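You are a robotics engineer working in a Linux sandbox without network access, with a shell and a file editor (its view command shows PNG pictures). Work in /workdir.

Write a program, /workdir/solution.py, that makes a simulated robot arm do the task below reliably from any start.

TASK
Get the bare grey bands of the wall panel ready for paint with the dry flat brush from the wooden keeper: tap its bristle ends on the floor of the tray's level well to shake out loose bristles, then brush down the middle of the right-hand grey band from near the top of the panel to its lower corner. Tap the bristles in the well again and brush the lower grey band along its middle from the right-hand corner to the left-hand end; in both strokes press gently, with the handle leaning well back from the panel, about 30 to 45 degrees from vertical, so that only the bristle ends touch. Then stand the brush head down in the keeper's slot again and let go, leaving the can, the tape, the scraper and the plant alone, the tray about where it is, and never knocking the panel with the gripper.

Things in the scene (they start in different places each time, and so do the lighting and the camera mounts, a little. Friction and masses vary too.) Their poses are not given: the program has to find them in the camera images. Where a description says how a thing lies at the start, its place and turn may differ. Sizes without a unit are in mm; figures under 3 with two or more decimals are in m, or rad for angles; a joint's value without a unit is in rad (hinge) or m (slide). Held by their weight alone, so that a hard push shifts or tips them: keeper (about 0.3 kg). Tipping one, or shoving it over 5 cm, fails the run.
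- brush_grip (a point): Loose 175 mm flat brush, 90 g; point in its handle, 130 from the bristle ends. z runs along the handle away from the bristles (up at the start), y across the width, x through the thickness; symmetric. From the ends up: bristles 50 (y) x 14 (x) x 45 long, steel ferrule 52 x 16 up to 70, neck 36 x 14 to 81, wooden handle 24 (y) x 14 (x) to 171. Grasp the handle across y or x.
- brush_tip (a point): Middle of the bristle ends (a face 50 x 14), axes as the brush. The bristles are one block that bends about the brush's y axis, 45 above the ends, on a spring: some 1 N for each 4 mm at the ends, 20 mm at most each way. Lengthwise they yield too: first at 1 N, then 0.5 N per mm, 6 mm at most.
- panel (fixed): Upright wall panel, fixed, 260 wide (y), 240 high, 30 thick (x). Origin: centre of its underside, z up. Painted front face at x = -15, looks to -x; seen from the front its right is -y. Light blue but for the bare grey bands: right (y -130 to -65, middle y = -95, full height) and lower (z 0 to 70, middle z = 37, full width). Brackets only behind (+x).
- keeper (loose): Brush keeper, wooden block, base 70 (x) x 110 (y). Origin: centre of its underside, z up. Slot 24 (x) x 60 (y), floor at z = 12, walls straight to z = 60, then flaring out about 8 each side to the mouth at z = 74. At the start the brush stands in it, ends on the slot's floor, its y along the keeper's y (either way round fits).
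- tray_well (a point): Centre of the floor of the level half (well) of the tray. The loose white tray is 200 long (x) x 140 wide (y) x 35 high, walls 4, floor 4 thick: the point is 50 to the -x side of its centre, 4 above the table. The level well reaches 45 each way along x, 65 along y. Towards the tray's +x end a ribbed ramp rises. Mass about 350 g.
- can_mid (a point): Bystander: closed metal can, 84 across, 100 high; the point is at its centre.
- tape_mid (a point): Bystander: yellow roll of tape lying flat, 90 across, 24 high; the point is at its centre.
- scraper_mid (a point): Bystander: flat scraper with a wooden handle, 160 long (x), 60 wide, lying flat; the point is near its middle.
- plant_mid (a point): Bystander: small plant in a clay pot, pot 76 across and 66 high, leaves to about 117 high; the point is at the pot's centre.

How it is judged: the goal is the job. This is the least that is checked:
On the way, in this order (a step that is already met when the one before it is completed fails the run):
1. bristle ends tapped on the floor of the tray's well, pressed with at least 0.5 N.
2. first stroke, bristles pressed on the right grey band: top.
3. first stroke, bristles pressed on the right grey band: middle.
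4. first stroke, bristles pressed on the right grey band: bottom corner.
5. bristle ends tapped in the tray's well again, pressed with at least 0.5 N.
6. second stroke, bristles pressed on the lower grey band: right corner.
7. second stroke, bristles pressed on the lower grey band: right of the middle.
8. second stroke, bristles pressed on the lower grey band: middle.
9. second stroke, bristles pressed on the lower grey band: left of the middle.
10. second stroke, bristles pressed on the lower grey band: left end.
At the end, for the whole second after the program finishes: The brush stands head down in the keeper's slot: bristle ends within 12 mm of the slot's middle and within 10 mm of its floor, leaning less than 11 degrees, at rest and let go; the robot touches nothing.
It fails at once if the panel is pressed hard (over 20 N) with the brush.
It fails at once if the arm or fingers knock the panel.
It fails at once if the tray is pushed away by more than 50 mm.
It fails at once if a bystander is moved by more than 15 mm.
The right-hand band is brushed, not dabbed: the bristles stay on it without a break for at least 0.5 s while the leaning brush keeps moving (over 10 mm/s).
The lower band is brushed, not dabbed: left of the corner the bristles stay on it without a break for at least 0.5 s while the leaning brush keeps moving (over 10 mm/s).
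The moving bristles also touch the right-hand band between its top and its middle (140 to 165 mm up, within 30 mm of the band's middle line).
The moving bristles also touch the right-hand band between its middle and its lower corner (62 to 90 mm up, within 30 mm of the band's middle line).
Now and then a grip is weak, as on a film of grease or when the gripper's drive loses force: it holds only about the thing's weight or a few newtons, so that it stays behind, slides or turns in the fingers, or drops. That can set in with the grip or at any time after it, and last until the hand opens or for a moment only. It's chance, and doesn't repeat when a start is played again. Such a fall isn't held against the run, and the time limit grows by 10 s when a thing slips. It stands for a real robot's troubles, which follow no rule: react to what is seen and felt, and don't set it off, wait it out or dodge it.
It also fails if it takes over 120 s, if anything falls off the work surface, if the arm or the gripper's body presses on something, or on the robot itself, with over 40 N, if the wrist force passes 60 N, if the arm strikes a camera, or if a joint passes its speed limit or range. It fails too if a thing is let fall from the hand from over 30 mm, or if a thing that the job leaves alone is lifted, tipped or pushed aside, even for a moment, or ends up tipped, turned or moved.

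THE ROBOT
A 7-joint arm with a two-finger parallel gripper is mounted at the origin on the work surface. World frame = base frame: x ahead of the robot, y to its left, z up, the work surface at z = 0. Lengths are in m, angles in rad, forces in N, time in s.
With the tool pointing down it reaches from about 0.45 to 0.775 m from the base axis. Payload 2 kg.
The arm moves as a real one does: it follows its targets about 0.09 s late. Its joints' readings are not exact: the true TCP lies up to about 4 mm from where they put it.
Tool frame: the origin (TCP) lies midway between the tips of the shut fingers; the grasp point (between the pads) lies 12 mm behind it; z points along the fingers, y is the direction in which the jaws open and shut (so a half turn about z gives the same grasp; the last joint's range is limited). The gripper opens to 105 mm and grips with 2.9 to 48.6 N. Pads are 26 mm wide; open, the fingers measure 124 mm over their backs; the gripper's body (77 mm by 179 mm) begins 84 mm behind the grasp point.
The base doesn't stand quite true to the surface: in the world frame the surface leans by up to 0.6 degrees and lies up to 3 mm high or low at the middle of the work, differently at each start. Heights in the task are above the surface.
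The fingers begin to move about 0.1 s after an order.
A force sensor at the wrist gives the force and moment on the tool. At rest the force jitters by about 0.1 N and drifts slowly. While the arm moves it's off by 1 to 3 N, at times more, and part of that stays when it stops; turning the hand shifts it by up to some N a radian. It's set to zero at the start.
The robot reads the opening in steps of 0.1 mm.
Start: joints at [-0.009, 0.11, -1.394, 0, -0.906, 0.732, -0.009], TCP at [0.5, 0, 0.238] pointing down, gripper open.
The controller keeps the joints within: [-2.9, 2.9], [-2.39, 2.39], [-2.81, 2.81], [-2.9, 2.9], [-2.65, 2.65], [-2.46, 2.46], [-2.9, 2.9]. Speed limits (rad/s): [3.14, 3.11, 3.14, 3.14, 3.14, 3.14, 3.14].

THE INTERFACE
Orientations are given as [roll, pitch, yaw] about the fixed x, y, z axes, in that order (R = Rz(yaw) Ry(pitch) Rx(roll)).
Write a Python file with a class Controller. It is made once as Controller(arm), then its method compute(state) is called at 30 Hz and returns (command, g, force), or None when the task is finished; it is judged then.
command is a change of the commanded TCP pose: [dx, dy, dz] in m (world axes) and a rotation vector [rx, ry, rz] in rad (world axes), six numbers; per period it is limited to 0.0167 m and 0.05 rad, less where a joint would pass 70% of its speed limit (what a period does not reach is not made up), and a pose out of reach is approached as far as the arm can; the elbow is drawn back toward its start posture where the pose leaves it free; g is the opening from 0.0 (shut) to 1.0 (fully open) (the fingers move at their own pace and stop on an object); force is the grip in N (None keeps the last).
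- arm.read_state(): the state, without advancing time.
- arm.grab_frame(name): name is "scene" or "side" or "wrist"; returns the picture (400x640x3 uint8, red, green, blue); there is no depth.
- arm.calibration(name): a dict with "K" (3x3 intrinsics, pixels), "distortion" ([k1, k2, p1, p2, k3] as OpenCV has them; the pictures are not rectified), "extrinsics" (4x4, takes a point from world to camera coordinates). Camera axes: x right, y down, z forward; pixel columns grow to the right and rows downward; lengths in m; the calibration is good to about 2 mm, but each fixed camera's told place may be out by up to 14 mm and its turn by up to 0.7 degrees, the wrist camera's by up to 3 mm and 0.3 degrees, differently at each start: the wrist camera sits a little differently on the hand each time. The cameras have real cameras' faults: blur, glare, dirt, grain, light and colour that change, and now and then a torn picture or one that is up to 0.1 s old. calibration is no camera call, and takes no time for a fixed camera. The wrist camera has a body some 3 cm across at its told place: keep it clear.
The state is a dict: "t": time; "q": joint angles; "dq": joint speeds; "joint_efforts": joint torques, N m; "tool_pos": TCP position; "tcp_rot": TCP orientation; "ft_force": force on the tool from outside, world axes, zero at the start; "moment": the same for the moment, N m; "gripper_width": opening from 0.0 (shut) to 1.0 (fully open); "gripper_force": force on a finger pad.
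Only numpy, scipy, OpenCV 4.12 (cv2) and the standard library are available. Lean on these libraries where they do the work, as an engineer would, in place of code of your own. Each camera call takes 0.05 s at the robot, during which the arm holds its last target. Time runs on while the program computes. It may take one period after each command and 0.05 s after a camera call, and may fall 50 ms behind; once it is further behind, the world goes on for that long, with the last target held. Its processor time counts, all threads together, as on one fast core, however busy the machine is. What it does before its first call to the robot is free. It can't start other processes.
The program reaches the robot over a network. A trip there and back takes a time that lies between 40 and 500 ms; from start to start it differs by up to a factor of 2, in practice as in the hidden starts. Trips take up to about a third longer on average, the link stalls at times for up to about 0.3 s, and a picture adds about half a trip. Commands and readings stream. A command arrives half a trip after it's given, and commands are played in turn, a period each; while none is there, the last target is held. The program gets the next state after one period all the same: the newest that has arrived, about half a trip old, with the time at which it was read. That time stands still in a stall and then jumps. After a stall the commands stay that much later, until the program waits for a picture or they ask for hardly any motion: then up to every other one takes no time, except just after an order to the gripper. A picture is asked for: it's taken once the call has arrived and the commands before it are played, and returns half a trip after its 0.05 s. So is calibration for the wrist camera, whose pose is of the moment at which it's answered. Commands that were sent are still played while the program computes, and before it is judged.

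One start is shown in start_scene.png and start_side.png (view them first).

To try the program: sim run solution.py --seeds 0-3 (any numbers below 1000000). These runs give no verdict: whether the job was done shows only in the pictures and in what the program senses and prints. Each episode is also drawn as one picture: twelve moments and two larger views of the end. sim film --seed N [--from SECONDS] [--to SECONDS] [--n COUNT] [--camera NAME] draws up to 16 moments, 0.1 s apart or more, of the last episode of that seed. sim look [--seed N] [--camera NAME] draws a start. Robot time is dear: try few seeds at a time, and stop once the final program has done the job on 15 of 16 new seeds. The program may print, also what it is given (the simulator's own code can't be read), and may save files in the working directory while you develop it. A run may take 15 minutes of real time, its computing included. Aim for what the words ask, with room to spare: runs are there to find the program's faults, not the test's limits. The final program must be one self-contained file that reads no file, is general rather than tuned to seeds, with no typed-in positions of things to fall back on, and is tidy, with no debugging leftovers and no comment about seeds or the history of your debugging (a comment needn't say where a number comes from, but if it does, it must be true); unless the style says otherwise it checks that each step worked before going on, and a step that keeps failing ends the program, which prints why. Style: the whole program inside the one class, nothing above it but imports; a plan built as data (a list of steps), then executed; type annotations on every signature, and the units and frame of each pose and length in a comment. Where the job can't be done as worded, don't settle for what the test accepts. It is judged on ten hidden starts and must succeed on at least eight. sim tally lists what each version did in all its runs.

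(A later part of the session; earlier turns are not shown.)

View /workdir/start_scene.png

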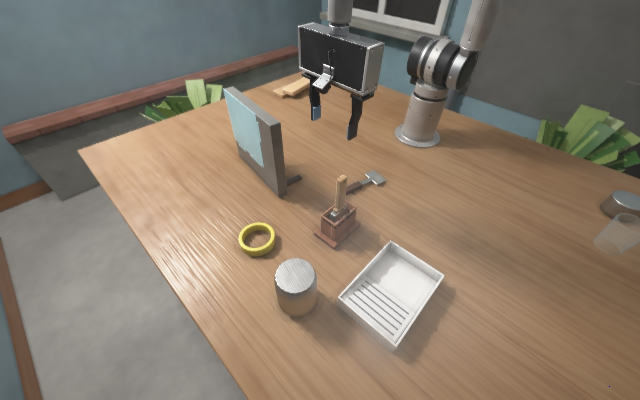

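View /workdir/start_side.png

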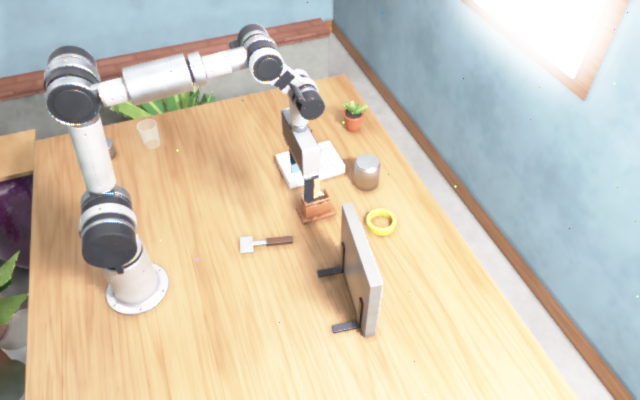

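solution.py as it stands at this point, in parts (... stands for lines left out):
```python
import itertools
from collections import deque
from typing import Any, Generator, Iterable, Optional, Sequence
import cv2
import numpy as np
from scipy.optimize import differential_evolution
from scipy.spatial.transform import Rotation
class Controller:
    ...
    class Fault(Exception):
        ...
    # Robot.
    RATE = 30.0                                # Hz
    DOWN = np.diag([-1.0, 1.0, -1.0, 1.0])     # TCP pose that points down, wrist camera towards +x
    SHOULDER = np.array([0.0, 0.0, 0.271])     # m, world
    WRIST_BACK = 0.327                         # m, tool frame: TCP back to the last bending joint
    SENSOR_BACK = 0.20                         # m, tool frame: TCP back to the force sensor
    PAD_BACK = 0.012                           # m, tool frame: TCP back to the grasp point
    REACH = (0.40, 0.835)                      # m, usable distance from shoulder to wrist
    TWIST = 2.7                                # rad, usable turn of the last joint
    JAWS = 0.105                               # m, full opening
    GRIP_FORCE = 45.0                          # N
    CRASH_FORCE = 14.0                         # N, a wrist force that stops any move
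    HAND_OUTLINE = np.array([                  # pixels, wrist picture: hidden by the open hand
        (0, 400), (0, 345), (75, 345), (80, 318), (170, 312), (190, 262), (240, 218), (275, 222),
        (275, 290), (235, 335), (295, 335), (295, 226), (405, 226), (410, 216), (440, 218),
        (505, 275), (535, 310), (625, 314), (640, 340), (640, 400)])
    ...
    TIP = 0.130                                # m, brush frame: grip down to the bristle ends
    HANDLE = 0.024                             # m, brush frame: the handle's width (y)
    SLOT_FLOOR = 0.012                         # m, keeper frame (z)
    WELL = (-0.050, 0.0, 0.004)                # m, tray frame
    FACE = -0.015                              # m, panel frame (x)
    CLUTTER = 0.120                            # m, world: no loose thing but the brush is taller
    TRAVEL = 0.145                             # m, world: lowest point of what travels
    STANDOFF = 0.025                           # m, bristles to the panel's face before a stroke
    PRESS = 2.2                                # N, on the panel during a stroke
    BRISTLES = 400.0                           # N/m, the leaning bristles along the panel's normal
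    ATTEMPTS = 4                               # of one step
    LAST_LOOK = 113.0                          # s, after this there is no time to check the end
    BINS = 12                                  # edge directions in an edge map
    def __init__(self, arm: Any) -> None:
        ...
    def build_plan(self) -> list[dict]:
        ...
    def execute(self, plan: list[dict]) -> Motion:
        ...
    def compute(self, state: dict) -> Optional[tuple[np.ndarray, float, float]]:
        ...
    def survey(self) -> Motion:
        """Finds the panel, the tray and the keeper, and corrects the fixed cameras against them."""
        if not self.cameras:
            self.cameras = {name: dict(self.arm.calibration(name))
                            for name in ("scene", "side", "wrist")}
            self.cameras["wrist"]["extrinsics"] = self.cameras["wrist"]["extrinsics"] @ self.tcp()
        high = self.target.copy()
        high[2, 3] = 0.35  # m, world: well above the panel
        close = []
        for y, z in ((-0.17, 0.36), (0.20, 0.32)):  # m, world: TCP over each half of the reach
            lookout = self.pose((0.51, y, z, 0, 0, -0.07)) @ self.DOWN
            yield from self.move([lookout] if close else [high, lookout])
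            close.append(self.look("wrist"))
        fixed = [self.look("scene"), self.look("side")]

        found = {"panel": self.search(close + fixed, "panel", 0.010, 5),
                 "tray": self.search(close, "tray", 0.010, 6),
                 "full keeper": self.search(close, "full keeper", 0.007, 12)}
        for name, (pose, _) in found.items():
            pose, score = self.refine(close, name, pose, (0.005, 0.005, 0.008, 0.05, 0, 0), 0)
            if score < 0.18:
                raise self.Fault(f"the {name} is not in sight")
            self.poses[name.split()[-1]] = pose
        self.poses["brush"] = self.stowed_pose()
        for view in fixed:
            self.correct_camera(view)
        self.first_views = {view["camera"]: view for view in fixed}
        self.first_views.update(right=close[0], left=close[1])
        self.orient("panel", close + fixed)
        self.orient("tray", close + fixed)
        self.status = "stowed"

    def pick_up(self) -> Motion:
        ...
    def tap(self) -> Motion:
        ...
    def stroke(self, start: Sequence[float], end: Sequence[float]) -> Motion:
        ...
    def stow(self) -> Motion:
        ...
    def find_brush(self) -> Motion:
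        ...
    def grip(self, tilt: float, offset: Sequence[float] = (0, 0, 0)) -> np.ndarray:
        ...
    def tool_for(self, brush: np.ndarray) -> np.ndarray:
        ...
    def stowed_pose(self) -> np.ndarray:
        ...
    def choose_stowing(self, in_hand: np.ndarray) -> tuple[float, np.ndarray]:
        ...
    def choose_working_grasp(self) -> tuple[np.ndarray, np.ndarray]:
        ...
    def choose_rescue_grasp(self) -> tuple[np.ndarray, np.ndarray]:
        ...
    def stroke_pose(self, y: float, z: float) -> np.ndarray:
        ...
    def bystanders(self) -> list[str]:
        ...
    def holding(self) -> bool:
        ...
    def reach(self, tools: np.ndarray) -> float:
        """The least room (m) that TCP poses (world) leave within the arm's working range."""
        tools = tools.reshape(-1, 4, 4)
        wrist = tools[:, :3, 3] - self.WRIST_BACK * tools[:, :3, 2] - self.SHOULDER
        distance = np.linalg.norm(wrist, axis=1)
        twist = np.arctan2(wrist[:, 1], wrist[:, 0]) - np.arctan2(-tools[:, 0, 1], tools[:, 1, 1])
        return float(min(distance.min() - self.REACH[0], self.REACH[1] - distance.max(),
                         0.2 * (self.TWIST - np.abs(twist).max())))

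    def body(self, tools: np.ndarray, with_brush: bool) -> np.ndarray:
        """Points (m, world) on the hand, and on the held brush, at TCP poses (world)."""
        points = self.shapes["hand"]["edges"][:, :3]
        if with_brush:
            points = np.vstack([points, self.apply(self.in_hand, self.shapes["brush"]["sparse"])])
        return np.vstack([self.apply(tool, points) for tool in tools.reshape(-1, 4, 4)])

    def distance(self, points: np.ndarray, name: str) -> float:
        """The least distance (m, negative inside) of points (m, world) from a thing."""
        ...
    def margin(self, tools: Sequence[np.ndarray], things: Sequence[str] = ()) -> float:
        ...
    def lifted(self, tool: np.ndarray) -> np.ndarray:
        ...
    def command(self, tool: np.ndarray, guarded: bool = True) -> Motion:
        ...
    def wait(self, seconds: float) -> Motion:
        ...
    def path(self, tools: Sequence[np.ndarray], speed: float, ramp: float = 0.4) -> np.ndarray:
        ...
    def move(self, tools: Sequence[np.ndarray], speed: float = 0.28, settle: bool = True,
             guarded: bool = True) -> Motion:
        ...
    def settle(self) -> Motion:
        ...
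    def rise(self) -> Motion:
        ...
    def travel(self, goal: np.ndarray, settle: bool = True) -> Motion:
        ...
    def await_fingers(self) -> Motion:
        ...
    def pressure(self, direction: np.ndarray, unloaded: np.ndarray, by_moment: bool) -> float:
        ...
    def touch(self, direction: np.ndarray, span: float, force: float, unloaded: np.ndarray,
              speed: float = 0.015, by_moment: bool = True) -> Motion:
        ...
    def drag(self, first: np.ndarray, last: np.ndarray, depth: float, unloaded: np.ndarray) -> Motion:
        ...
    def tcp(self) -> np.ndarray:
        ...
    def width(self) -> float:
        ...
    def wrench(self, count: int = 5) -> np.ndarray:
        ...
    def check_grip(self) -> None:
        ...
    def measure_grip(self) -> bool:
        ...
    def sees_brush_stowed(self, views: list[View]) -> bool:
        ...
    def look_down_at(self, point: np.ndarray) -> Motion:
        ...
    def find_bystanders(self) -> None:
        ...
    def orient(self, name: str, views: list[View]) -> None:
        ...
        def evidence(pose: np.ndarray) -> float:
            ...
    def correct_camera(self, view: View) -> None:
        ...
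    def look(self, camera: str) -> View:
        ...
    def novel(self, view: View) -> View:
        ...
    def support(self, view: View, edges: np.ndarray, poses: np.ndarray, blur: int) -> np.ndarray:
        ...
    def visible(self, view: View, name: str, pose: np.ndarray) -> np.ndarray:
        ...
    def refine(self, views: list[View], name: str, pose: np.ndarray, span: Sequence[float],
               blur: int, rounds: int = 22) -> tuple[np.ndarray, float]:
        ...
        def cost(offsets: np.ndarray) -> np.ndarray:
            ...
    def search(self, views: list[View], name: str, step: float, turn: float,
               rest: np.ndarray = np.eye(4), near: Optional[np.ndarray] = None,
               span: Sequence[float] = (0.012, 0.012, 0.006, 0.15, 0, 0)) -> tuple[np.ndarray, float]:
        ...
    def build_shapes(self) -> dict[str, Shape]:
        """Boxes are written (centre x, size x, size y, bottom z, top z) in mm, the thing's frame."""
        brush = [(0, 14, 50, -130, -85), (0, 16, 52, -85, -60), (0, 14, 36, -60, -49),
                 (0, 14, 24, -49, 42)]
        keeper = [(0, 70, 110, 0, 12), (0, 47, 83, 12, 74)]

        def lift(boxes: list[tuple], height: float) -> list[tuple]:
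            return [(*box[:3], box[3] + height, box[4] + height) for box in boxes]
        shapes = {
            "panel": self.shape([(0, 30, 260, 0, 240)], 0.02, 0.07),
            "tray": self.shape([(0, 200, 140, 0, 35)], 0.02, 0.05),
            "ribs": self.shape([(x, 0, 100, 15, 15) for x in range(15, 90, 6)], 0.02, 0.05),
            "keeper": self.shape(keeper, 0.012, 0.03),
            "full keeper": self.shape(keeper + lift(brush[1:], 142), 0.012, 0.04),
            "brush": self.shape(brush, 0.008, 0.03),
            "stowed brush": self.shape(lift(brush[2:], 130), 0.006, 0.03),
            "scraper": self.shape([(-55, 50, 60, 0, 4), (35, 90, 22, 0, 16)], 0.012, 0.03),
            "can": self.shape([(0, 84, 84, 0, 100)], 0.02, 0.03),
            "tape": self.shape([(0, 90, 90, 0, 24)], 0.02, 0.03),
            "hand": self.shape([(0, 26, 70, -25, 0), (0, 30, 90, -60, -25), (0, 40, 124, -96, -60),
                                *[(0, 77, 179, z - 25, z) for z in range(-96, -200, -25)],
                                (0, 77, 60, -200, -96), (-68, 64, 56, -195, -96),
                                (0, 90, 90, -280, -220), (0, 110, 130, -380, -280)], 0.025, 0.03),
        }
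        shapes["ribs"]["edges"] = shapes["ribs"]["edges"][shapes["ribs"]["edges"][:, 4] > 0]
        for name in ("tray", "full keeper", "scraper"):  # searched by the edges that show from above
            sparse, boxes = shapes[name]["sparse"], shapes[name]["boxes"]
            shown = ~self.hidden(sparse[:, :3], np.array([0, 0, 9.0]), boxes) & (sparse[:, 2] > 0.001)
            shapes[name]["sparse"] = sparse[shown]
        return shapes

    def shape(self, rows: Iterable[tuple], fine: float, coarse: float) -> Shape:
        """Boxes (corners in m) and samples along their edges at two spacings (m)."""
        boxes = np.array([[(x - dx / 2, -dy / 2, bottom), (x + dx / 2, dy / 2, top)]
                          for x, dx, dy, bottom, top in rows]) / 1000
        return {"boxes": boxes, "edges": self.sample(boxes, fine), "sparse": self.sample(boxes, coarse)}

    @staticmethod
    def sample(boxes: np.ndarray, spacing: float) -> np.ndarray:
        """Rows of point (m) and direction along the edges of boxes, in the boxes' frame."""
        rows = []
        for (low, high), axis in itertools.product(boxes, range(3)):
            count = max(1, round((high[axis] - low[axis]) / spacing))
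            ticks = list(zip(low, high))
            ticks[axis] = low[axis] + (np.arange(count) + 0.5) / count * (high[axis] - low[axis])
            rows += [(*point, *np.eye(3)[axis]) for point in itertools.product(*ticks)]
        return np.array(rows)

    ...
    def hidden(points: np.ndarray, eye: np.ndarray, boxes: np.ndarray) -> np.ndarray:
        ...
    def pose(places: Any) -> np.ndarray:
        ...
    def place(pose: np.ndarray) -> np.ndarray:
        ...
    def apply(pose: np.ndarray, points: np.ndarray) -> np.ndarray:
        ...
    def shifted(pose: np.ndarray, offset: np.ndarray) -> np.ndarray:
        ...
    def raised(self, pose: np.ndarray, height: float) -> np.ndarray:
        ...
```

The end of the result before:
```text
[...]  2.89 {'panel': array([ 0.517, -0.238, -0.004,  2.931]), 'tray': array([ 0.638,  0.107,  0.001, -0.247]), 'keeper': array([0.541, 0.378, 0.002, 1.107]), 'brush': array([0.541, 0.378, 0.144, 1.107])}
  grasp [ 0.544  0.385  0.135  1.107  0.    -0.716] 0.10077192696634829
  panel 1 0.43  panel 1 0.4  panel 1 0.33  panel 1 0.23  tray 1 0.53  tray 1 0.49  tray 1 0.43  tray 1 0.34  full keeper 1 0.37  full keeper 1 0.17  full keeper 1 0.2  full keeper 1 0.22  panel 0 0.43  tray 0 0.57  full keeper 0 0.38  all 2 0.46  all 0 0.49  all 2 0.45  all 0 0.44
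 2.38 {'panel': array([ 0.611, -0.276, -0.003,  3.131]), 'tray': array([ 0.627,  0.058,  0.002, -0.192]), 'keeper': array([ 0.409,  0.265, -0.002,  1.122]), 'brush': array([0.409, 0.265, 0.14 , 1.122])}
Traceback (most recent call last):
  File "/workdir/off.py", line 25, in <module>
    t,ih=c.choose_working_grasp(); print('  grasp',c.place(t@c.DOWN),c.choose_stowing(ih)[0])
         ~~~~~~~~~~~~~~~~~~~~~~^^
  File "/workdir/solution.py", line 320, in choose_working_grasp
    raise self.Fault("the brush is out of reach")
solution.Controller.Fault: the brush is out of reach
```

```bash
cd /workdir; python3 - <<'E'
s=open('solution.py').read()
a=s.index("        distance = np.linalg.norm(wrist, axis=1)"); b=s.index("    def body(")
s=s[:a]+'''        distance = np.linalg.norm(wrist, axis=1)
        upper, lower = self.LINKS
        bend = np.arccos(np.clip((upper ** 2 + distance ** 2 - lower ** 2) / (2 * upper * distance), -1, 1))
        pitch = np.arccos(wrist[:, 2] / distance) - bend
        outward = wrist[:, :2] / np.linalg.norm(wrist[:, :2], axis=1, keepdims=True)
        forearm = wrist - upper * np.c_[outward * np.sin(pitch)[:, None], np.cos(pitch)]
        hinge = np.einsum("ni,nij->nj", np.cross(forearm, tools[:, :3, 2]), tools[:, :3, :3])
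        twist = np.arctan2(hinge[:, 0], hinge[:, 1])
        self.dbg = twist, np.linalg.norm(hinge, axis=1) / lower
        return float(min(distance.min() - self.REACH[0], self.REACH[1] - distance.max(),
                         0.2 * (self.TWIST - np.abs(twist).max()),
                         0.5 * (np.linalg.norm(hinge, axis=1).min() - 0.3 * lower)))

'''+s[b:]
s=s.replace("    REACH = (0.40, 0.835) ","    LINKS = (0.355, 0.470)                     # m, shoulder to elbow, elbow to wrist\n    REACH = (0.30, 0.835) ")
open('solution.py','w').write(s)
E
cat > t.py <<'E'
import pickle,glob,numpy as np
from solution import Controller
c=Controller(None)
for f in ('d/e1.pkl',sorted(glob.glob('d/p1_*'))[0]):
  for s in pickle.load(open(f,'rb'))[0][::40]:
    c.state=s; r=c.reach(c.tcp()); print(np.round(s['q'],2),np.round(np.ravel(c.dbg),2),round(r,3))
E
python3 t.py; sed -i '/self.dbg/d' solution.py; OMP_NUM_THREADS=1 python3 off.py
```

```text
[-0.01  0.11 -1.39  0.   -0.91  0.73 -0.01] [0.   0.99] 0.163
[ 0.08  0.01 -1.41 -0.08 -0.92  0.71  0.28] [0.29 0.99] 0.163
[ 0.61  0.07 -1.63 -0.6  -0.92  0.67  1.77] [1.78 0.99] 0.162
[ 0.65  0.15 -1.65 -0.63 -0.91  0.66  1.95] [1.96 0.99] 0.148
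[ 0.55  0.19 -1.76 -0.66 -0.85  0.54  1.96] [1.98 0.94] 0.144
[ 0.55  0.18 -1.74 -0.66 -0.87  0.55  1.94] [1.96 0.95] 0.149
[ 0.58  0.07 -1.56 -0.65 -0.95  0.7   1.77] [1.78 1.  ] 0.163
[ 0.92  0.22 -1.42 -0.66 -0.84  0.69  1.63] [1.65 0.98] 0.16
[ 0.95  0.35 -1.56 -0.7  -0.75  0.54  1.77] [1.79 0.92] 0.145
[ 0.95  0.36 -1.57 -0.7  -0.75  0.52  1.78] [1.81 0.91] 0.143
[ 0.95  0.33 -1.54 -0.69 -0.77  0.55  1.74] [1.76 0.93] 0.147
[ 0.85  0.18 -1.36 -0.6  -0.84  0.67  1.42] [1.43 0.98] 0.159
[ 0.08  0.34 -1.05 -0.1  -0.78  0.79  0.34] [0.35 0.99] 0.152
[-0.21  0.71 -0.54  0.   -0.67  1.2  -0.07] [-0.06  0.98] 0.048
[-0.32  0.57 -0.73  0.   -0.72  1.1  -0.18] [-0.17  0.99] 0.082
[-0.33  0.52 -0.78  0.   -0.74  1.08 -0.18] [-0.18  1.  ] 0.093
[-0.33  0.5  -0.82  0.   -0.75  1.05 -0.19] [-0.18  1.  ] 0.1
[-0.33  0.5  -0.97  0.   -0.74  0.92 -0.19] [-0.18  1.  ] 0.13
[-0.33  0.53 -1.11  0.   -0.71  0.78 -0.19] [-0.18  0.97] 0.158
[-0.33  0.57 -1.1   0.   -0.71  0.76 -0.19] [-0.18  0.97] 0.155
[-0.32  0.56 -1.1   0.   -0.71  0.75 -0.18] [-0.18  0.97] 0.156
[-0.33  0.54 -1.13  0.   -0.72  0.74 -0.19] [-0.19  0.96] 0.156
[-0.43  0.58 -1.08  0.   -0.71  0.76 -0.28] [-0.28  0.97] 0.151
[-0.55  0.67 -0.96  0.01 -0.68  0.82 -0.41] [-0.4   0.98] 0.122
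[-0.6   0.72 -0.89  0.01 -0.66  0.86 -0.46] [-0.46  0.98] 0.105
[-0.01  0.11 -1.39  0.   -0.91  0.73 -0.01] [0.   0.99] 0.163
[-0.01  0.11 -1.16  0.   -0.95  0.91 -0.01] [0. 1.] 0.164
[ 0.23  0.14 -1.21 -0.04 -0.85  0.77  0.22] [0.23 0.99] 0.163
[ 0.12  0.19 -1.15 -0.02 -0.85  0.81  0.12] [0.13 1.  ] 0.164
[-0.26  0.59 -0.62  0.01 -0.74  1.18 -0.25] [-0.25  0.98] 0.065
[-0.3   0.66 -0.52 -0.   -0.66  1.29 -0.3 ] [-0.29  0.96] 0.044
[-0.16 -0.1  -1.47  0.17 -0.79  0.61 -0.36] [-0.35  0.94] 0.151
[ 0.03 -0.47 -1.85  0.21 -0.8   0.34 -0.34] [-0.3   0.81] 0.121
[ 0.5  -0.41 -1.83 -0.41 -0.81  0.39  0.71] [0.69 0.86] 0.13
[ 0.67 -0.24 -1.71 -0.62 -0.86  0.56  1.2 ] [1.19 0.95] 0.152
[-0.29  0.16 -1.06  0.25 -0.86  0.87  0.3 ] [0.3 1. ] 0.162
[-0.41  0.36 -0.82  0.36 -0.83  1.08  0.23] [0.23 0.99] 0.106
[-0.41  1.1   0.01  0.04 -0.02  2.02 -0.18] [-0.17  0.95] -0.02
[-0.38  1.13 -0.    0.   -0.    1.98 -0.2 ] [-0.19  0.98] -0.02
  panel 1 0.35  panel 1 0.25  panel 1 0.31  panel 1 0.22  tray 1 0.44  tray 1 0.38  tray 1 0.29  tray 1 0.27  full keeper 1 0.33  full keeper 1 0.21  full keeper 1 0.26  full keeper 1 0.23  panel 0 0.4  tray 0 0.47  full keeper 0 0.3  all 2 0.34  all 0 0.31  all 2 0.45  all 0 0.44
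 3.7 {'panel': array([ 0.563, -0.323, -0.007,  3.009]), 'tray': array([ 0.502,  0.385, -0.   , -0.168]), 'keeper': array([ 0.472, -0.023, -0.005,  1.088]), 'brush': array([ 0.472, -0.023,  0.137,  1.088])}
  grasp [ 0.475 -0.016  0.128  1.088  0.    -0.716] 0.06432097011891422
  panel 1 0.34  panel 1 0.3  panel 1 0.24  panel 1 0.32  tray 1 0.54  tray 1 0.46  tray 1 0.45  tray 1 0.28  full keeper 1 0.29  full keeper 1 0.16  full keeper 1 0.15  full keeper 1 0.17  panel 0 0.42  tray 0 0.58  full keeper 0 0.26  all 2 0.46  all 0 0.52  all 2 0.46  all 0 0.46
 2.65 {'panel': array([ 0.517, -0.238, -0.004,  2.931]), 'tray': array([ 0.638,  0.107,  0.001, -0.247]), 'keeper': array([0.541, 0.378, 0.002, 1.107]), 'brush': array([0.541, 0.378, 0.144, 1.107])}
  grasp [ 0.544  0.385  0.135  1.107  0.    -0.716] 0.06660252778358204
  panel 1 0.43  panel 1 0.4  panel 1 0.33  panel 1 0.23  tray 1 0.53  tray 1 0.49  tray 1 0.43  tray 1 0.34  full keeper 1 0.37  full keeper 1 0.17  full keeper 1 0.2  full keeper 1 0.22  panel 0 0.43  tray 0 0.57  full keeper 0 0.38  all 2 0.46  all 0 0.49  all 2 0.45  all 0 0.44
 2.42 {'panel': array([ 0.611, -0.276, -0.003,  3.131]), 'tray': array([ 0.627,  0.058,  0.002, -0.192]), 'keeper': array([ 0.409,  0.265, -0.002,  1.122]), 'brush': array([0.409, 0.265, 0.14 , 1.122])}
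  grasp [ 0.412  0.272  0.131  1.122  0.    -0.716] 0.04578762751492599
  panel 1 0.31  panel 1 0.3  panel 1 0.25  panel 1 0.2  tray 1 0.54  tray 1 0.5  tray 1 0.36  tray 1 0.34  full keeper 1 0.42  full keeper 1 0.16  full keeper 1 0.3  full keeper 1 0.22  panel 0 0.32  tray 0 0.58  full keeper 0 0.39  all 2 0.46  all 0 0.48  all 2 0.34  all 0 0.32
 2.31 {'panel': array([ 0.525, -0.354, -0.   , -3.116]), 'tray': array([ 0.524,  0.331,  0.002, -0.216]), 'keeper': array([ 0.609,  0.085, -0.003,  1.891]), 'brush': array([0.609, 0.085, 0.139, 1.891])}
  grasp [ 0.612  0.078  0.13  -1.251 -0.    -0.716] 0.14538898926062852
  panel 1 0.38  panel 1 0.39  panel 1 0.3  panel 1 0.27  tray 1 0.54  tray 1 0.44  tray 1 0.32  tray 1 0.27  full keeper 1 0.33  full keeper 1 0.14  full keeper 1 0.19  full keeper 1 0.2  panel 0 0.46  tray 0 0.57  full keeper 0 0.31  all 2 0.42  all 0 0.46  all 2 0.45  all 0 0.44
 2.78 {'panel': array([ 0.547, -0.169,  0.002,  2.982]), 'tray': array([ 0.629,  0.101,  0.005, -0.156]), 'keeper': array([0.456, 0.225, 0.002, 1.965]), 'brush': array([0.456, 0.225, 0.144, 1.965])}
  grasp [ 0.459  0.217  0.135 -1.177 -0.    -0.716] 0.1001706324292071
  panel 1 0.37  panel 1 0.36  panel 1 0.35  panel 1 0.18  tray 1 0.41  tray 1 0.32  tray 1 0.23  tray 1 0.28  full keeper 1 0.4  full keeper 1 0.21  full keeper 1 0.21  full keeper 1 0.26  panel 0 0.35  tray 0 0.44  full keeper 0 0.37  all 2 0.43  all 0 0.47  all 2 0.39  all 0 0.35
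 3.21 {'panel': array([ 0.636, -0.204, -0.012, -3.069]), 'tray': array([ 0.424,  0.252,  0.001, -0.147]), 'keeper': array([ 0.615,  0.152, -0.002,  1.456]), 'brush': array([0.615, 0.152, 0.14 , 1.456])}
  grasp [ 0.614  0.144  0.131 -1.685  0.    -0.716] 0.06510678469767806
  panel 1 0.35  panel 1 0.32  panel 1 0.3  panel 1 0.19  tray 1 0.44  tray 1 0.2  tray 1 0.21  tray 1 0.32  full keeper 1 0.33  full keeper 1 0.15  full keeper 1 0.16  full keeper 1 0.12  panel 0 0.35  tray 0 0.44  full keeper 0 0.3  all 2 0.38  all 0 0.38  all 2 0.34  all 0 0.32
 4.93 {'panel': array([ 0.62 , -0.186,  0.004,  3.046]), 'tray': array([0.473, 0.328, 0.004, 0.249]), 'keeper': array([0.666, 0.043, 0.002, 1.411]), 'brush': array([0.666, 0.043, 0.144, 1.411])}
  grasp [ 0.665  0.035  0.135 -1.731  0.    -0.716] 0.0546663005647956
  panel 1 0.32  panel 1 0.32  panel 1 0.22  panel 1 0.15  tray 1 0.45  tray 1 0.29  tray 1 0.3  tray 1 0.29  full keeper 1 0.33  full keeper 1 0.15  full keeper 1 0.21  full keeper 1 0.11  panel 0 0.36  tray 0 0.48  full keeper 0 0.3  all 2 0.46  all 0 0.45  all 2 0.43  all 0 0.41
 3.65 {'panel': array([ 0.594, -0.202,  0.003, -3.081]), 'tray': array([ 0.616,  0.343, -0.003, -0.301]), 'keeper': array([ 0.467,  0.022, -0.001,  2.038]), 'brush': array([0.467, 0.022, 0.141, 2.038])}
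  grasp [ 0.471  0.015  0.132 -1.104  0.    -0.716] 0.1090985393150507
  panel 1 0.38  panel 1 0.33  panel 1 0.37  panel 1 0.29  tray 1 0.54  tray 1 0.5  tray 1 0.35  tray 1 0.43  full keeper 1 0.43  full keeper 1 0.2  full keeper 1 0.17  full keeper 1 0.18  panel 0 0.4  tray 0 0.59  full keeper 0 0.41  all 2 0.45  all 0 0.47  all 2 0.44  all 0 0.43
 3.66 {'panel': array([ 0.512, -0.286, -0.004,  3.   ]), 'tray': array([ 0.563,  0.309,  0.004, -0.037]), 'keeper': array([ 0.493,  0.024, -0.001,  1.914]), 'brush': array([0.493, 0.024, 0.141, 1.914])}
  grasp [ 0.496  0.017  0.132 -1.228  0.    -0.716] 0.13412665053344153
  panel 1 0.36  panel 1 0.33  panel 1 0.27  panel 1 0.28  tray 1 0.44  tray 1 0.3  tray 1 0.25  tray 1 0.19  full keeper 1 0.28  full keeper 1 0.14  full keeper 1 0.2  full keeper 1 0.18  panel 0 0.3  tray 0 0.48  full keeper 0 0.26  all 2 0.46  all 0 0.48  all 2 0.41  all 0 0.4
 3.03 {'panel': array([ 0.47 , -0.394, -0.001,  2.903]), 'tray': array([ 0.537,  0.388, -0.009,  0.03 ]), 'keeper': array([ 0.445,  0.185, -0.009,  1.18 ]), 'brush': array([0.445, 0.185, 0.133, 1.18 ])}
  grasp [ 0.448  0.192  0.124  1.18   0.    -0.716] 0.07950281708450829
```

```bash
cd /workdir; python3 - <<'E'
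s=open('solution.py').read()
s=s.replace('''        found = {"panel": self.search(close + fixed, "panel", 0.010, 5),''','''        found = {"panel": self.search(close + fixed, "panel", 0.010, 5,
                                      span=(0.012, 0.03, 0.006, 0.1, 0, 0)),''')
s=s.replace('''            pose, score = self.refine(close, name, pose, (0.005, 0.005, 0.008, 0.05, 0, 0), 0)
''','''            pose, _ = self.refine(close, name, pose, (0.008, 0.020, 0.008, 0.05, 0, 0), 1, 30)
            pose, score = self.refine(close, name, pose, (0.004, 0.004, 0.006, 0.04, 0, 0), 0, 30)
''')
s=s.replace('''self.shape([(0, 30, 260, 0, 240)], 0.02, 0.07)''','''self.shape([(0, 30, 260, 0, 240)], (0.004, 0.02, 0.02), (0.01, 0.07, 0.07))''')
s=s.replace("fine: float, coarse: float) -> Shape:","fine: Any, coarse: Any) -> Shape:").replace("at two spacings (m).","at two spacings (m, or m by axis).")
s=s.replace("spacing: float) ->","spacing: Any) ->").replace("/ spacing))","/ np.resize(spacing, 3)[axis]))")
open('solution.py','w').write(s)
E
OMP_NUM_THREADS=1 python3 off.py | grep -v grasp
```

View /workdir/m2.png

```text
  panel 1 0.34  panel 1 0.25  panel 1 0.34  panel 1 0.15  tray 1 0.44  tray 1 0.38  tray 1 0.29  tray 1 0.27  full keeper 1 0.33  full keeper 1 0.21  full keeper 1 0.26  full keeper 1 0.23  panel 1 0.38  panel 0 0.38  tray 1 0.44  tray 0 0.47  full keeper 1 0.33  full keeper 0 0.3  all 2 0.35  all 0 0.31  all 2 0.46  all 0 0.45
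 3.56 {'panel': array([ 0.563, -0.323, -0.006,  3.008]), 'tray': array([ 0.502,  0.385, -0.   , -0.168]), 'keeper': array([ 0.472, -0.023, -0.005,  1.088]), 'brush': array([ 0.472, -0.023,  0.137,  1.088])}
  panel 1 0.32  panel 1 0.32  panel 1 0.29  panel 1 0.24  tray 1 0.54  tray 1 0.46  tray 1 0.45  tray 1 0.28  full keeper 1 0.29  full keeper 1 0.16  full keeper 1 0.15  full keeper 1 0.17  panel 1 0.39  panel 0 0.41  tray 1 0.54  tray 0 0.58  full keeper 1 0.29  full keeper 0 0.27  all 2 0.47  all 0 0.52  all 2 0.47  all 0 0.46
 3.66 {'panel': array([ 0.517, -0.238, -0.004,  2.93 ]), 'tray': array([ 0.638,  0.107,  0.001, -0.246]), 'keeper': array([0.541, 0.378, 0.002, 1.105]), 'brush': array([0.541, 0.378, 0.144, 1.105])}
  panel 1 0.43  panel 1 0.39  panel 1 0.21  panel 1 0.15  tray 1 0.53  tray 1 0.49  tray 1 0.43  tray 1 0.34  full keeper 1 0.37  full keeper 1 0.17  full keeper 1 0.2  full keeper 1 0.22  panel 1 0.41  panel 0 0.43  tray 1 0.53  tray 0 0.57  full keeper 1 0.37  full keeper 0 0.38  all 2 0.47  all 0 0.48  all 2 0.45  all 0 0.44
 4.33 {'panel': array([ 0.611, -0.275, -0.001,  3.134]), 'tray': array([ 0.627,  0.058,  0.002, -0.191]), 'keeper': array([ 0.409,  0.265, -0.002,  1.122]), 'brush': array([0.409, 0.265, 0.14 , 1.122])}
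  panel 1 0.32  panel 1 0.23  panel 1 0.15  panel 1 0.32  tray 1 0.54  tray 1 0.5  tray 1 0.36  tray 1 0.34  full keeper 1 0.42  full keeper 1 0.16  full keeper 1 0.3  full keeper 1 0.22  panel 1 0.33  panel 0 0.33  tray 1 0.54  tray 0 0.58  full keeper 1 0.42  full keeper 0 0.39  all 2 0.47  all 0 0.49  all 2 0.35  all 0 0.33
 4.68 {'panel': array([ 0.525, -0.354,  0.   , -3.119]), 'tray': array([ 0.524,  0.331,  0.002, -0.217]), 'keeper': array([ 0.609,  0.085, -0.002,  1.892]), 'brush': array([0.609, 0.085, 0.14 , 1.892])}
  panel 1 0.41  panel 1 0.41  panel 1 0.36  panel 1 0.4  tray 1 0.54  tray 1 0.44  tray 1 0.32  tray 1 0.27  full keeper 1 0.33  full keeper 1 0.14  full keeper 1 0.19  full keeper 1 0.2  panel 1 0.44  panel 0 0.46  tray 1 0.54  tray 0 0.57  full keeper 1 0.33  full keeper 0 0.31  all 2 0.43  all 0 0.47  all 2 0.45  all 0 0.44
 3.8 {'panel': array([ 0.547, -0.168,  0.003,  2.983]), 'tray': array([ 0.629,  0.101,  0.005, -0.155]), 'keeper': array([0.456, 0.225, 0.001, 1.955]), 'brush': array([0.456, 0.225, 0.143, 1.955])}
  panel 1 0.36  panel 1 0.36  panel 1 0.18  panel 1 0.16  tray 1 0.41  tray 1 0.32  tray 1 0.23  tray 1 0.28  full keeper 1 0.4  full keeper 1 0.21  full keeper 1 0.21  full keeper 1 0.26  panel 1 0.37  panel 0 0.36  tray 1 0.41  tray 0 0.44  full keeper 1 0.41  full keeper 0 0.37  all 2 0.45  all 0 0.47  all 2 0.41  all 0 0.4
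 3.36 {'panel': array([ 0.635, -0.194,  0.002, -3.071]), 'tray': array([ 0.424,  0.252,  0.001, -0.147]), 'keeper': array([ 0.615,  0.152, -0.002,  1.457]), 'brush': array([0.615, 0.152, 0.14 , 1.457])}
  panel 1 0.36  panel 1 0.36  panel 1 0.23  panel 1 0.13  tray 1 0.44  tray 1 0.2  tray 1 0.21  tray 1 0.32  full keeper 1 0.33  full keeper 1 0.15  full keeper 1 0.16  full keeper 1 0.12  panel 1 0.37  panel 0 0.37  tray 1 0.44  tray 0 0.44  full keeper 1 0.33  full keeper 0 0.29  all 2 0.39  all 0 0.38  all 2 0.36  all 0 0.34
 3.66 {'panel': array([ 0.62 , -0.186,  0.004,  3.047]), 'tray': array([0.473, 0.328, 0.005, 0.249]), 'keeper': array([0.666, 0.043, 0.002, 1.411]), 'brush': array([0.666, 0.043, 0.144, 1.411])}
  panel 1 0.31  panel 1 0.18  panel 1 0.31  panel 1 0.23  tray 1 0.45  tray 1 0.29  tray 1 0.3  tray 1 0.29  full keeper 1 0.33  full keeper 1 0.15  full keeper 1 0.21  full keeper 1 0.11  panel 1 0.42  panel 0 0.43  tray 1 0.45  tray 0 0.48  full keeper 1 0.33  full keeper 0 0.3  all 2 0.47  all 0 0.49  all 2 0.45  all 0 0.44
 4.96 {'panel': array([ 0.595, -0.216,  0.002, -3.078]), 'tray': array([ 0.617,  0.344, -0.003, -0.302]), 'keeper': array([ 0.467,  0.022, -0.001,  2.038]), 'brush': array([0.467, 0.022, 0.141, 2.038])}
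  panel 1 0.37  panel 1 0.37  panel 1 0.24  panel 1 0.18  tray 1 0.54  tray 1 0.5  tray 1 0.35  tray 1 0.43  full keeper 1 0.43  full keeper 1 0.2  full keeper 1 0.17  full keeper 1 0.18  panel 1 0.39  panel 0 0.4  tray 1 0.54  tray 0 0.59  full keeper 1 0.44  full keeper 0 0.41  all 2 0.45  all 0 0.47  all 2 0.45  all 0 0.44
 3.05 {'panel': array([ 0.512, -0.285, -0.002,  2.999]), 'tray': array([ 0.563,  0.309,  0.004, -0.037]), 'keeper': array([ 0.493,  0.024, -0.001,  1.912]), 'brush': array([0.493, 0.024, 0.141, 1.912])}
  panel 1 0.36  panel 1 0.26  panel 1 0.36  panel 1 0.21  tray 1 0.44  tray 1 0.3  tray 1 0.25  tray 1 0.19  full keeper 1 0.28  full keeper 1 0.14  full keeper 1 0.2  full keeper 1 0.18  panel 1 0.28  panel 0 0.28  tray 1 0.44  tray 0 0.48  full keeper 1 0.28  full keeper 0 0.26  all 2 0.46  all 0 0.48  all 2 0.42  all 0 0.39
 2.98 {'panel': array([ 0.471, -0.391, -0.   ,  2.901]), 'tray': array([ 0.537,  0.388, -0.009,  0.033]), 'keeper': array([ 0.445,  0.185, -0.009,  1.183]), 'brush': array([0.445, 0.185, 0.133, 1.183])}
```

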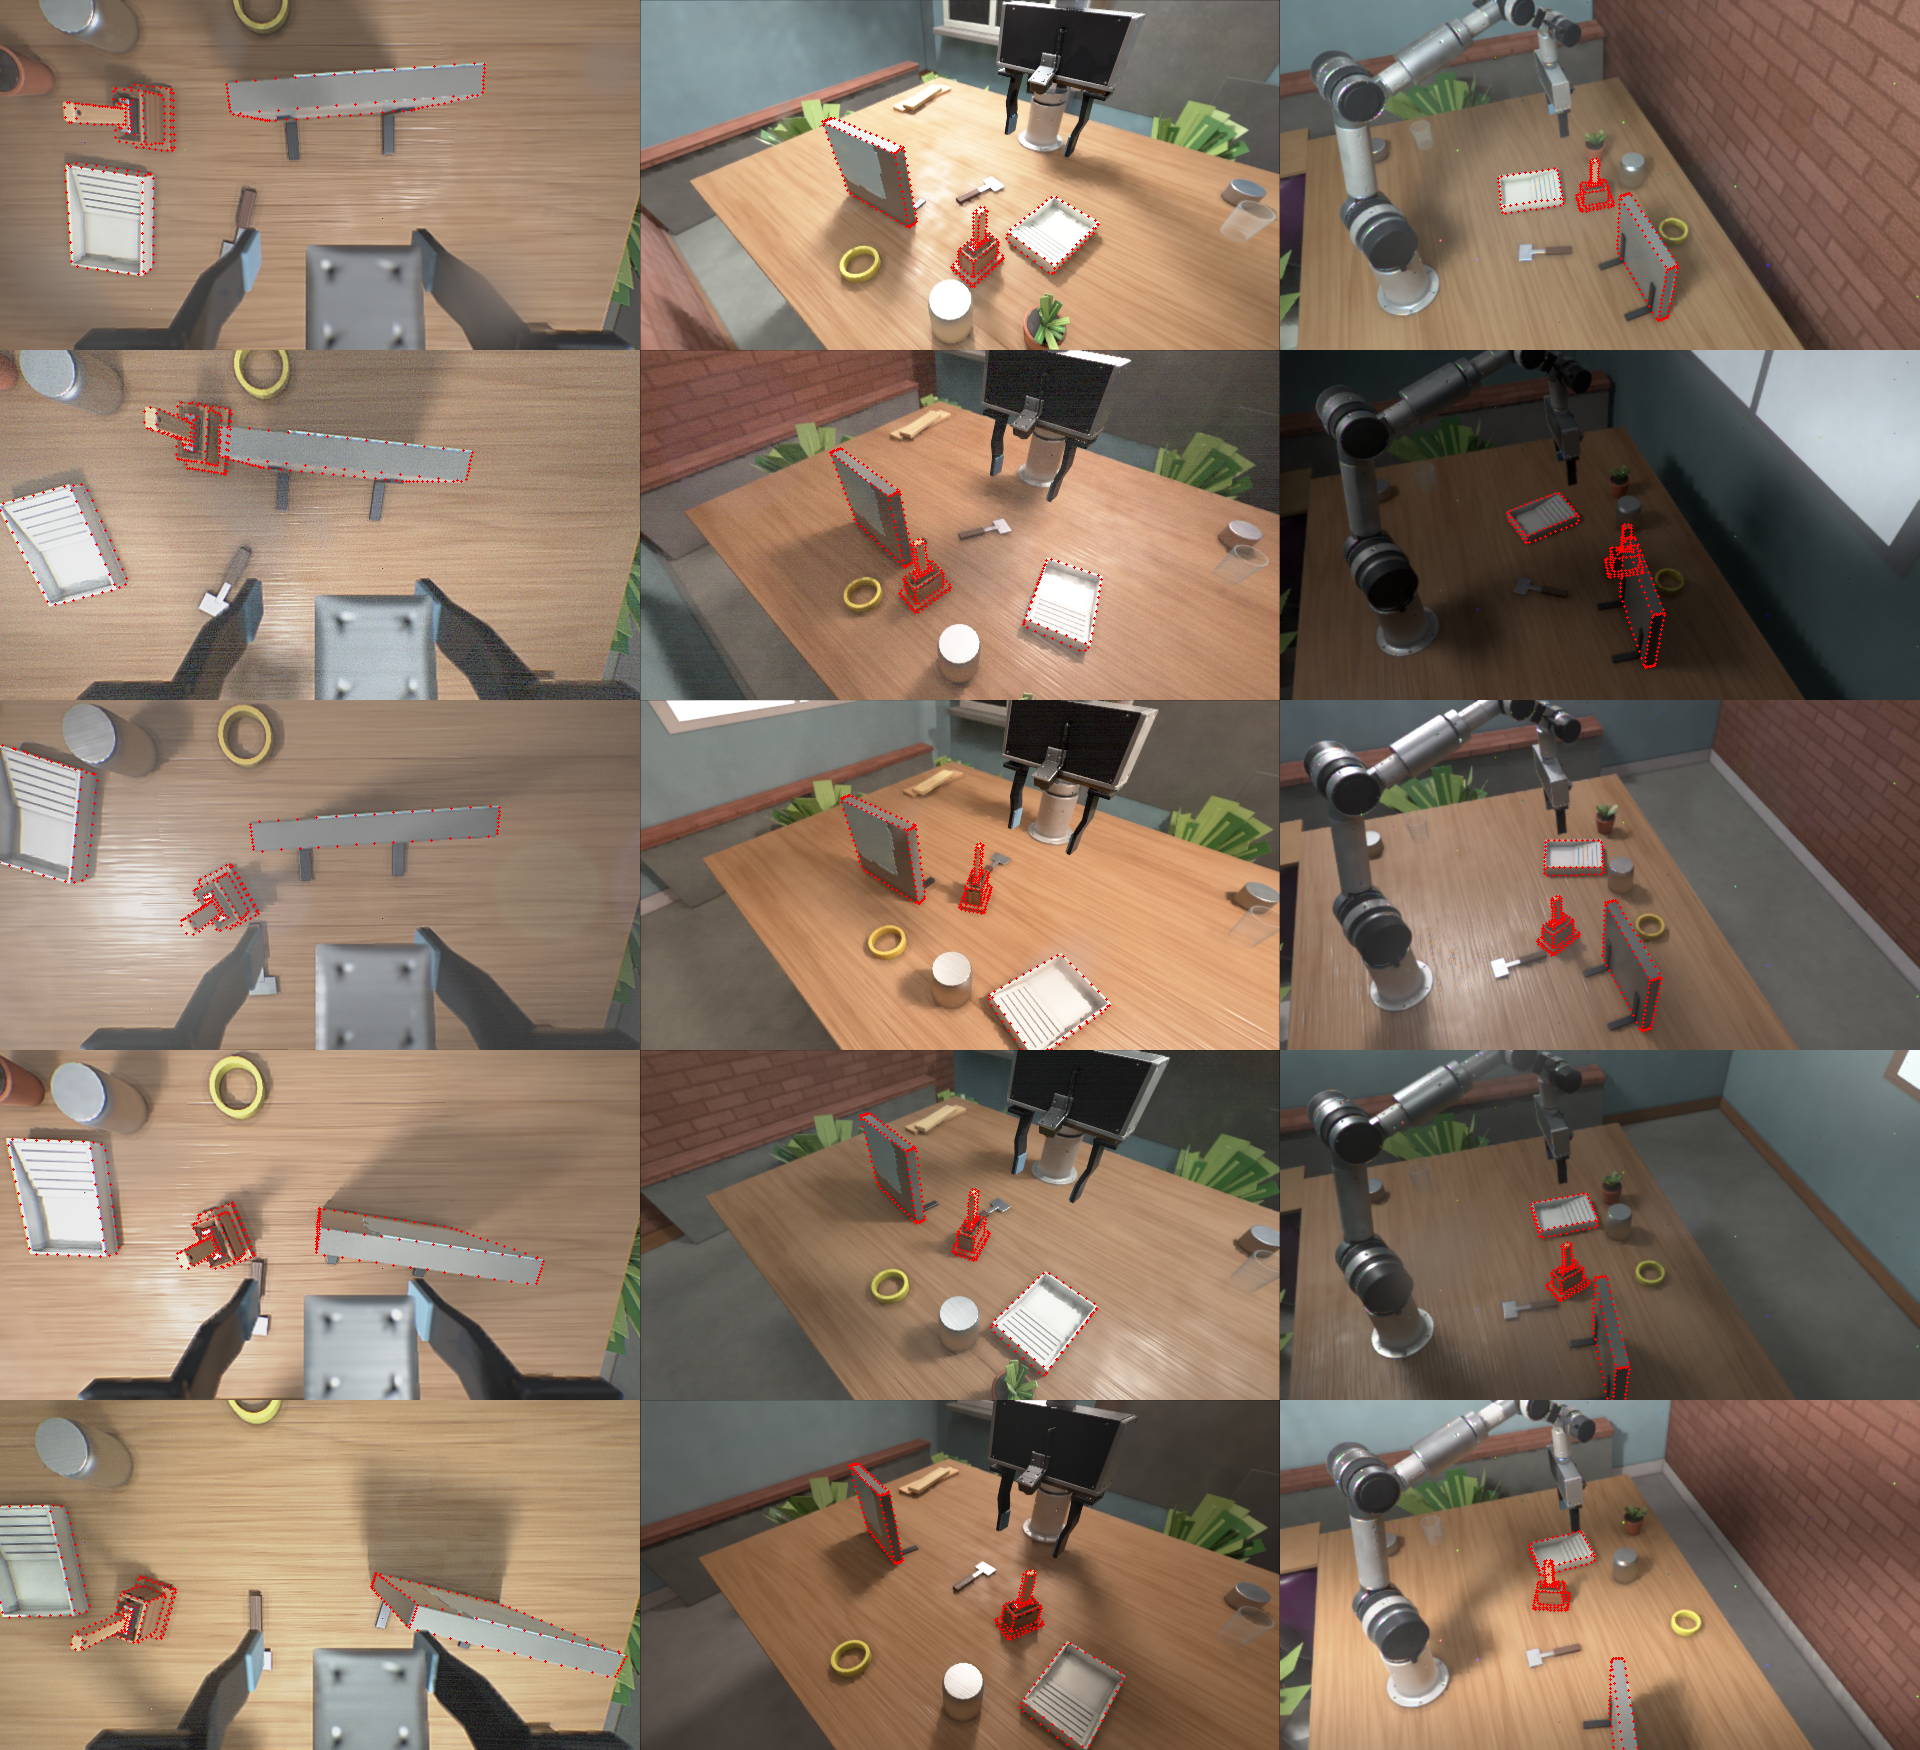

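```bash
cd /workdir; cat > dbg_tail.py <<'E'

import pickle,time
Base=Controller
class Tap:
    def __init__(s,arm): s.arm=arm; s.pics=[]; s.cal={}
    def calibration(s,n): s.cal[n]=s.arm.calibration(n); return s.cal[n]
    def read_state(s): return s.arm.read_state()
    def grab_frame(s,n):
        im=s.arm.grab_frame(n); s.pics.append(dict(n=n,im=im,st=s.arm.read_state(),cam=dict(s.c.cameras[n]),status=s.c.status,in_hand=s.c.in_hand.copy(),poses=dict(s.c.poses))); return im
class Controller(Base):
    def __init__(s,arm):
        s.tapd=Tap(arm); s.tapd.c=s; s.log=[]; s.rl=[]; s.fs=[]; s.phase=''; s.n={}
        np.set_printoptions(precision=3,suppress=True,linewidth=200)
        Base.__init__(s,s.tapd)
    def p(s,*a): print('      %.1f'%s.state['t'],*a)
    def enter(s,n): s.n[n]=s.n.get(n,0)+1; s.phase=n+str(s.n[n]); s.t0=s.state['t']
    def refine(s,v,n,*a):
        r=Base.refine(s,v,n,*a); s.rl.append((len(s.tapd.pics),n,r[0],r[1],a[2])); return r
    def survey(s):
        yield from Base.survey(s); s.p({k:s.place(v)[:4] for k,v in s.poses.items() if k!='brush'},[round(r[3],2) for r in s.rl if r[4]==0])
    def travel(s,*a,**k):
        s.enter('travel'); yield from Base.travel(s,*a,**k); s.phase=''
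    def touch(s,*a,**k):
        s.enter('touch'); r=yield from Base.touch(s,*a,**k); s.p('touch',r and round(r*1e3,1)); s.phase=''; return r
    def pressure(s,*a):
        r=Base.pressure(s,*a); s.fs.append(r); return r
    def drag(s,first,last,*a):
        s.fs=[]; s.enter('drag'); yield from Base.drag(s,first,last,*a); s.phase=''
        s.p('drag F',np.percentile(s.fs,[0,50,100]),'depth',round(a[0]*1e3,1),round((s.target-last)[:3,3]@s.poses['panel'][:3,0]*1e3,1),'reach',round(s.reach(np.array([first,last])),3))
    def settle(s):
        r=yield from Base.settle(s)
        if not r: s.p('off target',(s.tcp()-s.target)[:3,3]*1e3,s.state['q'])
        return r
    def measure_grip(s):
        i=len(s.rl); old=s.tcp()@s.in_hand; r=Base.measure_grip(s); b=max(s.rl[i:],key=lambda x:x[3])
        d=s.place(np.linalg.inv(old)@b[2]); s.p('grip moved' if r else 'grip same',[round(x[3],2) for x in s.rl[i:]],np.round(d[:3]*1e3,1),round(np.degrees(d[5]),1)); return r
    def sees_brush_stowed(s,v):
        k=s.poses['keeper']; r=Base.sees_brush_stowed(s,v); d=s.place(np.linalg.inv(k)@s.rl[-1][2]); s.p('stowed',r,[round(x[3],2) for x in s.rl[-3:]],np.round(d[:3]*1e3,1),np.round(np.degrees(d[3:]),1)); return r
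    def compute(s,st):
        try: r=Base.compute(s,st)
        except Exception:
            import traceback; print(traceback.format_exc()); r=None
        s.log.append(dict(st,phase=s.phase,status=s.status,target=s.target))
        if r is None:
            n='/workdir/d/r_%d.pkl'%(time.time()*1000); pickle.dump(dict(log=s.log,pics=s.tapd.pics,cal=s.tapd.cal,rl=s.rl,poses=s.poses,cams=s.cameras),open(n,'wb'))
            q=np.array([l['q'] for l in s.log]); print(n,'qmax',np.abs(q).max(0).round(2))
            return r
        return INJECT(s,r)
def INJECT(s,r): return r
E
cat solution.py dbg_tail.py > dbg.py; sim run dbg.py --seeds 0-3
```

```text
seed 0: ran (53.56 s, 2.82 s of it while the program computed)
  peaks (forces smoothed over 0.04 s; joint_speed as a share of its limit): {'wrist_N': 3.69, 'joint_speed': 0.55}
  printed:
          4.6 {'panel': array([ 0.64 , -0.169,  0.003, -3.033]), 'tray': array([0.511, 0.331, 0.007, 0.281]), 'keeper': array([0.55 , 0.171, 0.005, 1.411])} [0.42, 0.44, 0.33, 0.33, 0.43]
      4.6 s  done: survey the table
     12.2 s  done: take the brush
          16.2 grip same [0.24, 0.24, 0.23, 0.24] [-0.2  1.1  2. ] -0.3
          19.5 touch 15.1
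     20.7 s  done: tap in the well
          25.7 touch 13.7
          30.1 drag F [1.683 2.245 2.784] depth 3.0 2.5 reach 0.033
     31.6 s  done: brush the right-hand band
          36.0 grip same [0.22, 0.22, 0.22, 0.22] [ 9.2 -0.8  6.4] 3.7
          39.1 touch 14.7
     40.4 s  done: tap in the well again
          45.8 touch 13.9
          50.4 drag F [1.798 2.001 2.527] depth 3.1 4.9 reach 0.033
     51.9 s  done: brush the lower band
     51.9 s  put the brush back: there is no clear way
     51.9 s  put the brush back: there is no clear way
     51.9 s  put the brush back: there is no clear way
     51.9 s  put the brush back: there is no clear way
    Giving up: 'put the brush back' failed 4 times.
    /workdir/d/r_1799217409886.pkl qmax [1.01 1.11 2.13 0.83 0.95 1.43 2.3 ]
seed 1: ran (64.77 s, 3.17 s of it while the program computed)
  peaks (forces smoothed over 0.04 s; joint_speed as a share of its limit): {'wrist_N': 2.61, 'joint_speed': 0.63}
  printed:
          4.7 {'panel': array([ 0.535, -0.268,  0.   , -3.004]), 'tray': array([ 0.541,  0.224,  0.003, -0.057]), 'keeper': array([ 0.568,  0.015, -0.002,  1.486])} [0.38, 0.58, 0.36, 0.48, 0.4]
      4.7 s  done: survey the table
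     12.5 s  done: take the brush
          16.5 grip same [0.28, 0.28, 0.28, 0.26] [-0.   2.2 -1.8] 0.7
          20.2 touch 18.0
     21.5 s  done: tap in the well
          25.9 touch 16.3
          30.1 drag F [1.677 2.012 2.486] depth 5.5 7.1 reach 0.108
     31.8 s  done: brush the right-hand band
          35.7 grip same [0.28, 0.28, 0.28, 0.28] [ 1.   2.2 -2.9] 0.3
          39.3 touch 17.5
     40.5 s  done: tap in the well again
          45.8 touch 17.9
          50.4 drag F [1.841 2.057 2.446] depth 7.2 8.6 reach 0.08
     52.0 s  done: brush the lower band
          55.7 grip same [0.19, 0.19, 0.2, 0.19] [ 9.3 -0.1  2.6] 6.1
          59.4 touch None
          62.3 stowed True [0.28, 0.25, 0.28] [1.4 2.5 8.9] [-2.   2.2 -1.1]
     62.3 s  done: put the brush back
    /workdir/d/r_1799217427342.pkl qmax [0.8  0.86 2.18 0.8  0.95 1.21 2.14]
seed 2: ran (65.4 s, 2.99 s of it while the program computed)
  peaks (forces smoothed over 0.04 s; joint_speed as a share of its limit): {'wrist_N': 2.45, 'joint_speed': 0.62}
  printed:
          5.0 {'panel': array([ 0.518, -0.238, -0.003,  2.931]), 'tray': array([ 0.638,  0.108,  0.   , -0.245]), 'keeper': array([ 0.541,  0.38 , -0.001,  1.124])} [0.4, 0.59, 0.27, 0.53, 0.46]
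      5.0 s  done: survey the table
     12.3 s  done: take the brush
          15.8 grip same [0.18, 0.18, 0.17, 0.18] [-4.2  1.7  3.2] -3.2
          19.6 touch 17.4
     20.9 s  done: tap in the well
          24.8 touch 16.1
          29.1 drag F [1.858 2.216 2.338] depth 5.4 5.9 reach 0.097
     30.6 s  done: brush the right-hand band
          34.7 grip same [0.18, 0.19, 0.19, 0.18] [-4.1 -1.   2.1] -2.5
          38.5 touch 17.3
     39.8 s  done: tap in the well again
          44.6 touch 16.0
          49.3 drag F [1.708 1.994 2.315] depth 5.2 7.4 reach 0.127
     50.9 s  done: brush the lower band
          56.1 grip same [0.19, 0.15, 0.14, 0.17] [ 1.   0.8 -0.8] 0.1
          60.0 touch None
          63.0 stowed True [0.34, 0.3, 0.36] [ 4.5  3.1 10.5] [-3.2  2.  -1.3]
     63.0 s  done: put the brush back
    /workdir/d/r_1799217436468.pkl qmax [0.56 0.72 2.05 0.76 0.95 1.09 1.28]
seed 3: ran (52.48 s, 2.97 s of it while the program computed)
  peaks (forces smoothed over 0.04 s; joint_speed as a share of its limit): {'wrist_N': 2.83, 'joint_speed': 0.7}
  printed:
          5.3 {'panel': array([ 0.611, -0.275, -0.003,  3.135]), 'tray': array([ 0.627,  0.057,  0.002, -0.187]), 'keeper': array([ 0.408,  0.266, -0.004,  1.121])} [0.38, 0.57, 0.37, 0.49, 0.44]
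      5.3 s  done: survey the table
     12.7 s  done: take the brush
          16.0 grip same [0.25, 0.25, 0.25, 0.24] [-2.6  1.1 -0.3] -2.3
          19.8 touch 17.4
     21.0 s  done: tap in the well
          25.1 touch 16.3
          29.5 drag F [1.933 2.416 2.919] depth 5.5 3.1 reach 0.033
     31.1 s  done: brush the right-hand band
          34.8 grip same [0.25, 0.25, 0.25, 0.25] [ 1.1  0.8 -1.7] 0.9
          38.7 touch 17.9
     40.0 s  done: tap in the well again
          44.7 touch 14.7
          49.3 drag F [1.866 1.99  2.671] depth 4.0 5.3 reach 0.036
     50.9 s  done: brush the lower band
     50.9 s  put the brush back: there is no clear way
     50.9 s  put the brush back: there is no clear way
     50.9 s  put the brush back: there is no clear way
     50.9 s  put the brush back: there is no clear way
    Giving up: 'put the brush back' failed 4 times.
    /workdir/d/r_1799217414654.pkl qmax [0.52 1.09 2.23 0.82 0.95 1.38 1.47]
seed 0 drawn, picture: /workdir/pics/film_19_0.png
seed 1 drawn, picture: /workdir/pics/film_19_1.png
seed 2 drawn, picture: /workdir/pics/film_19_2.png
seed 3 drawn, picture: /workdir/pics/film_19_3.png
4 run
```

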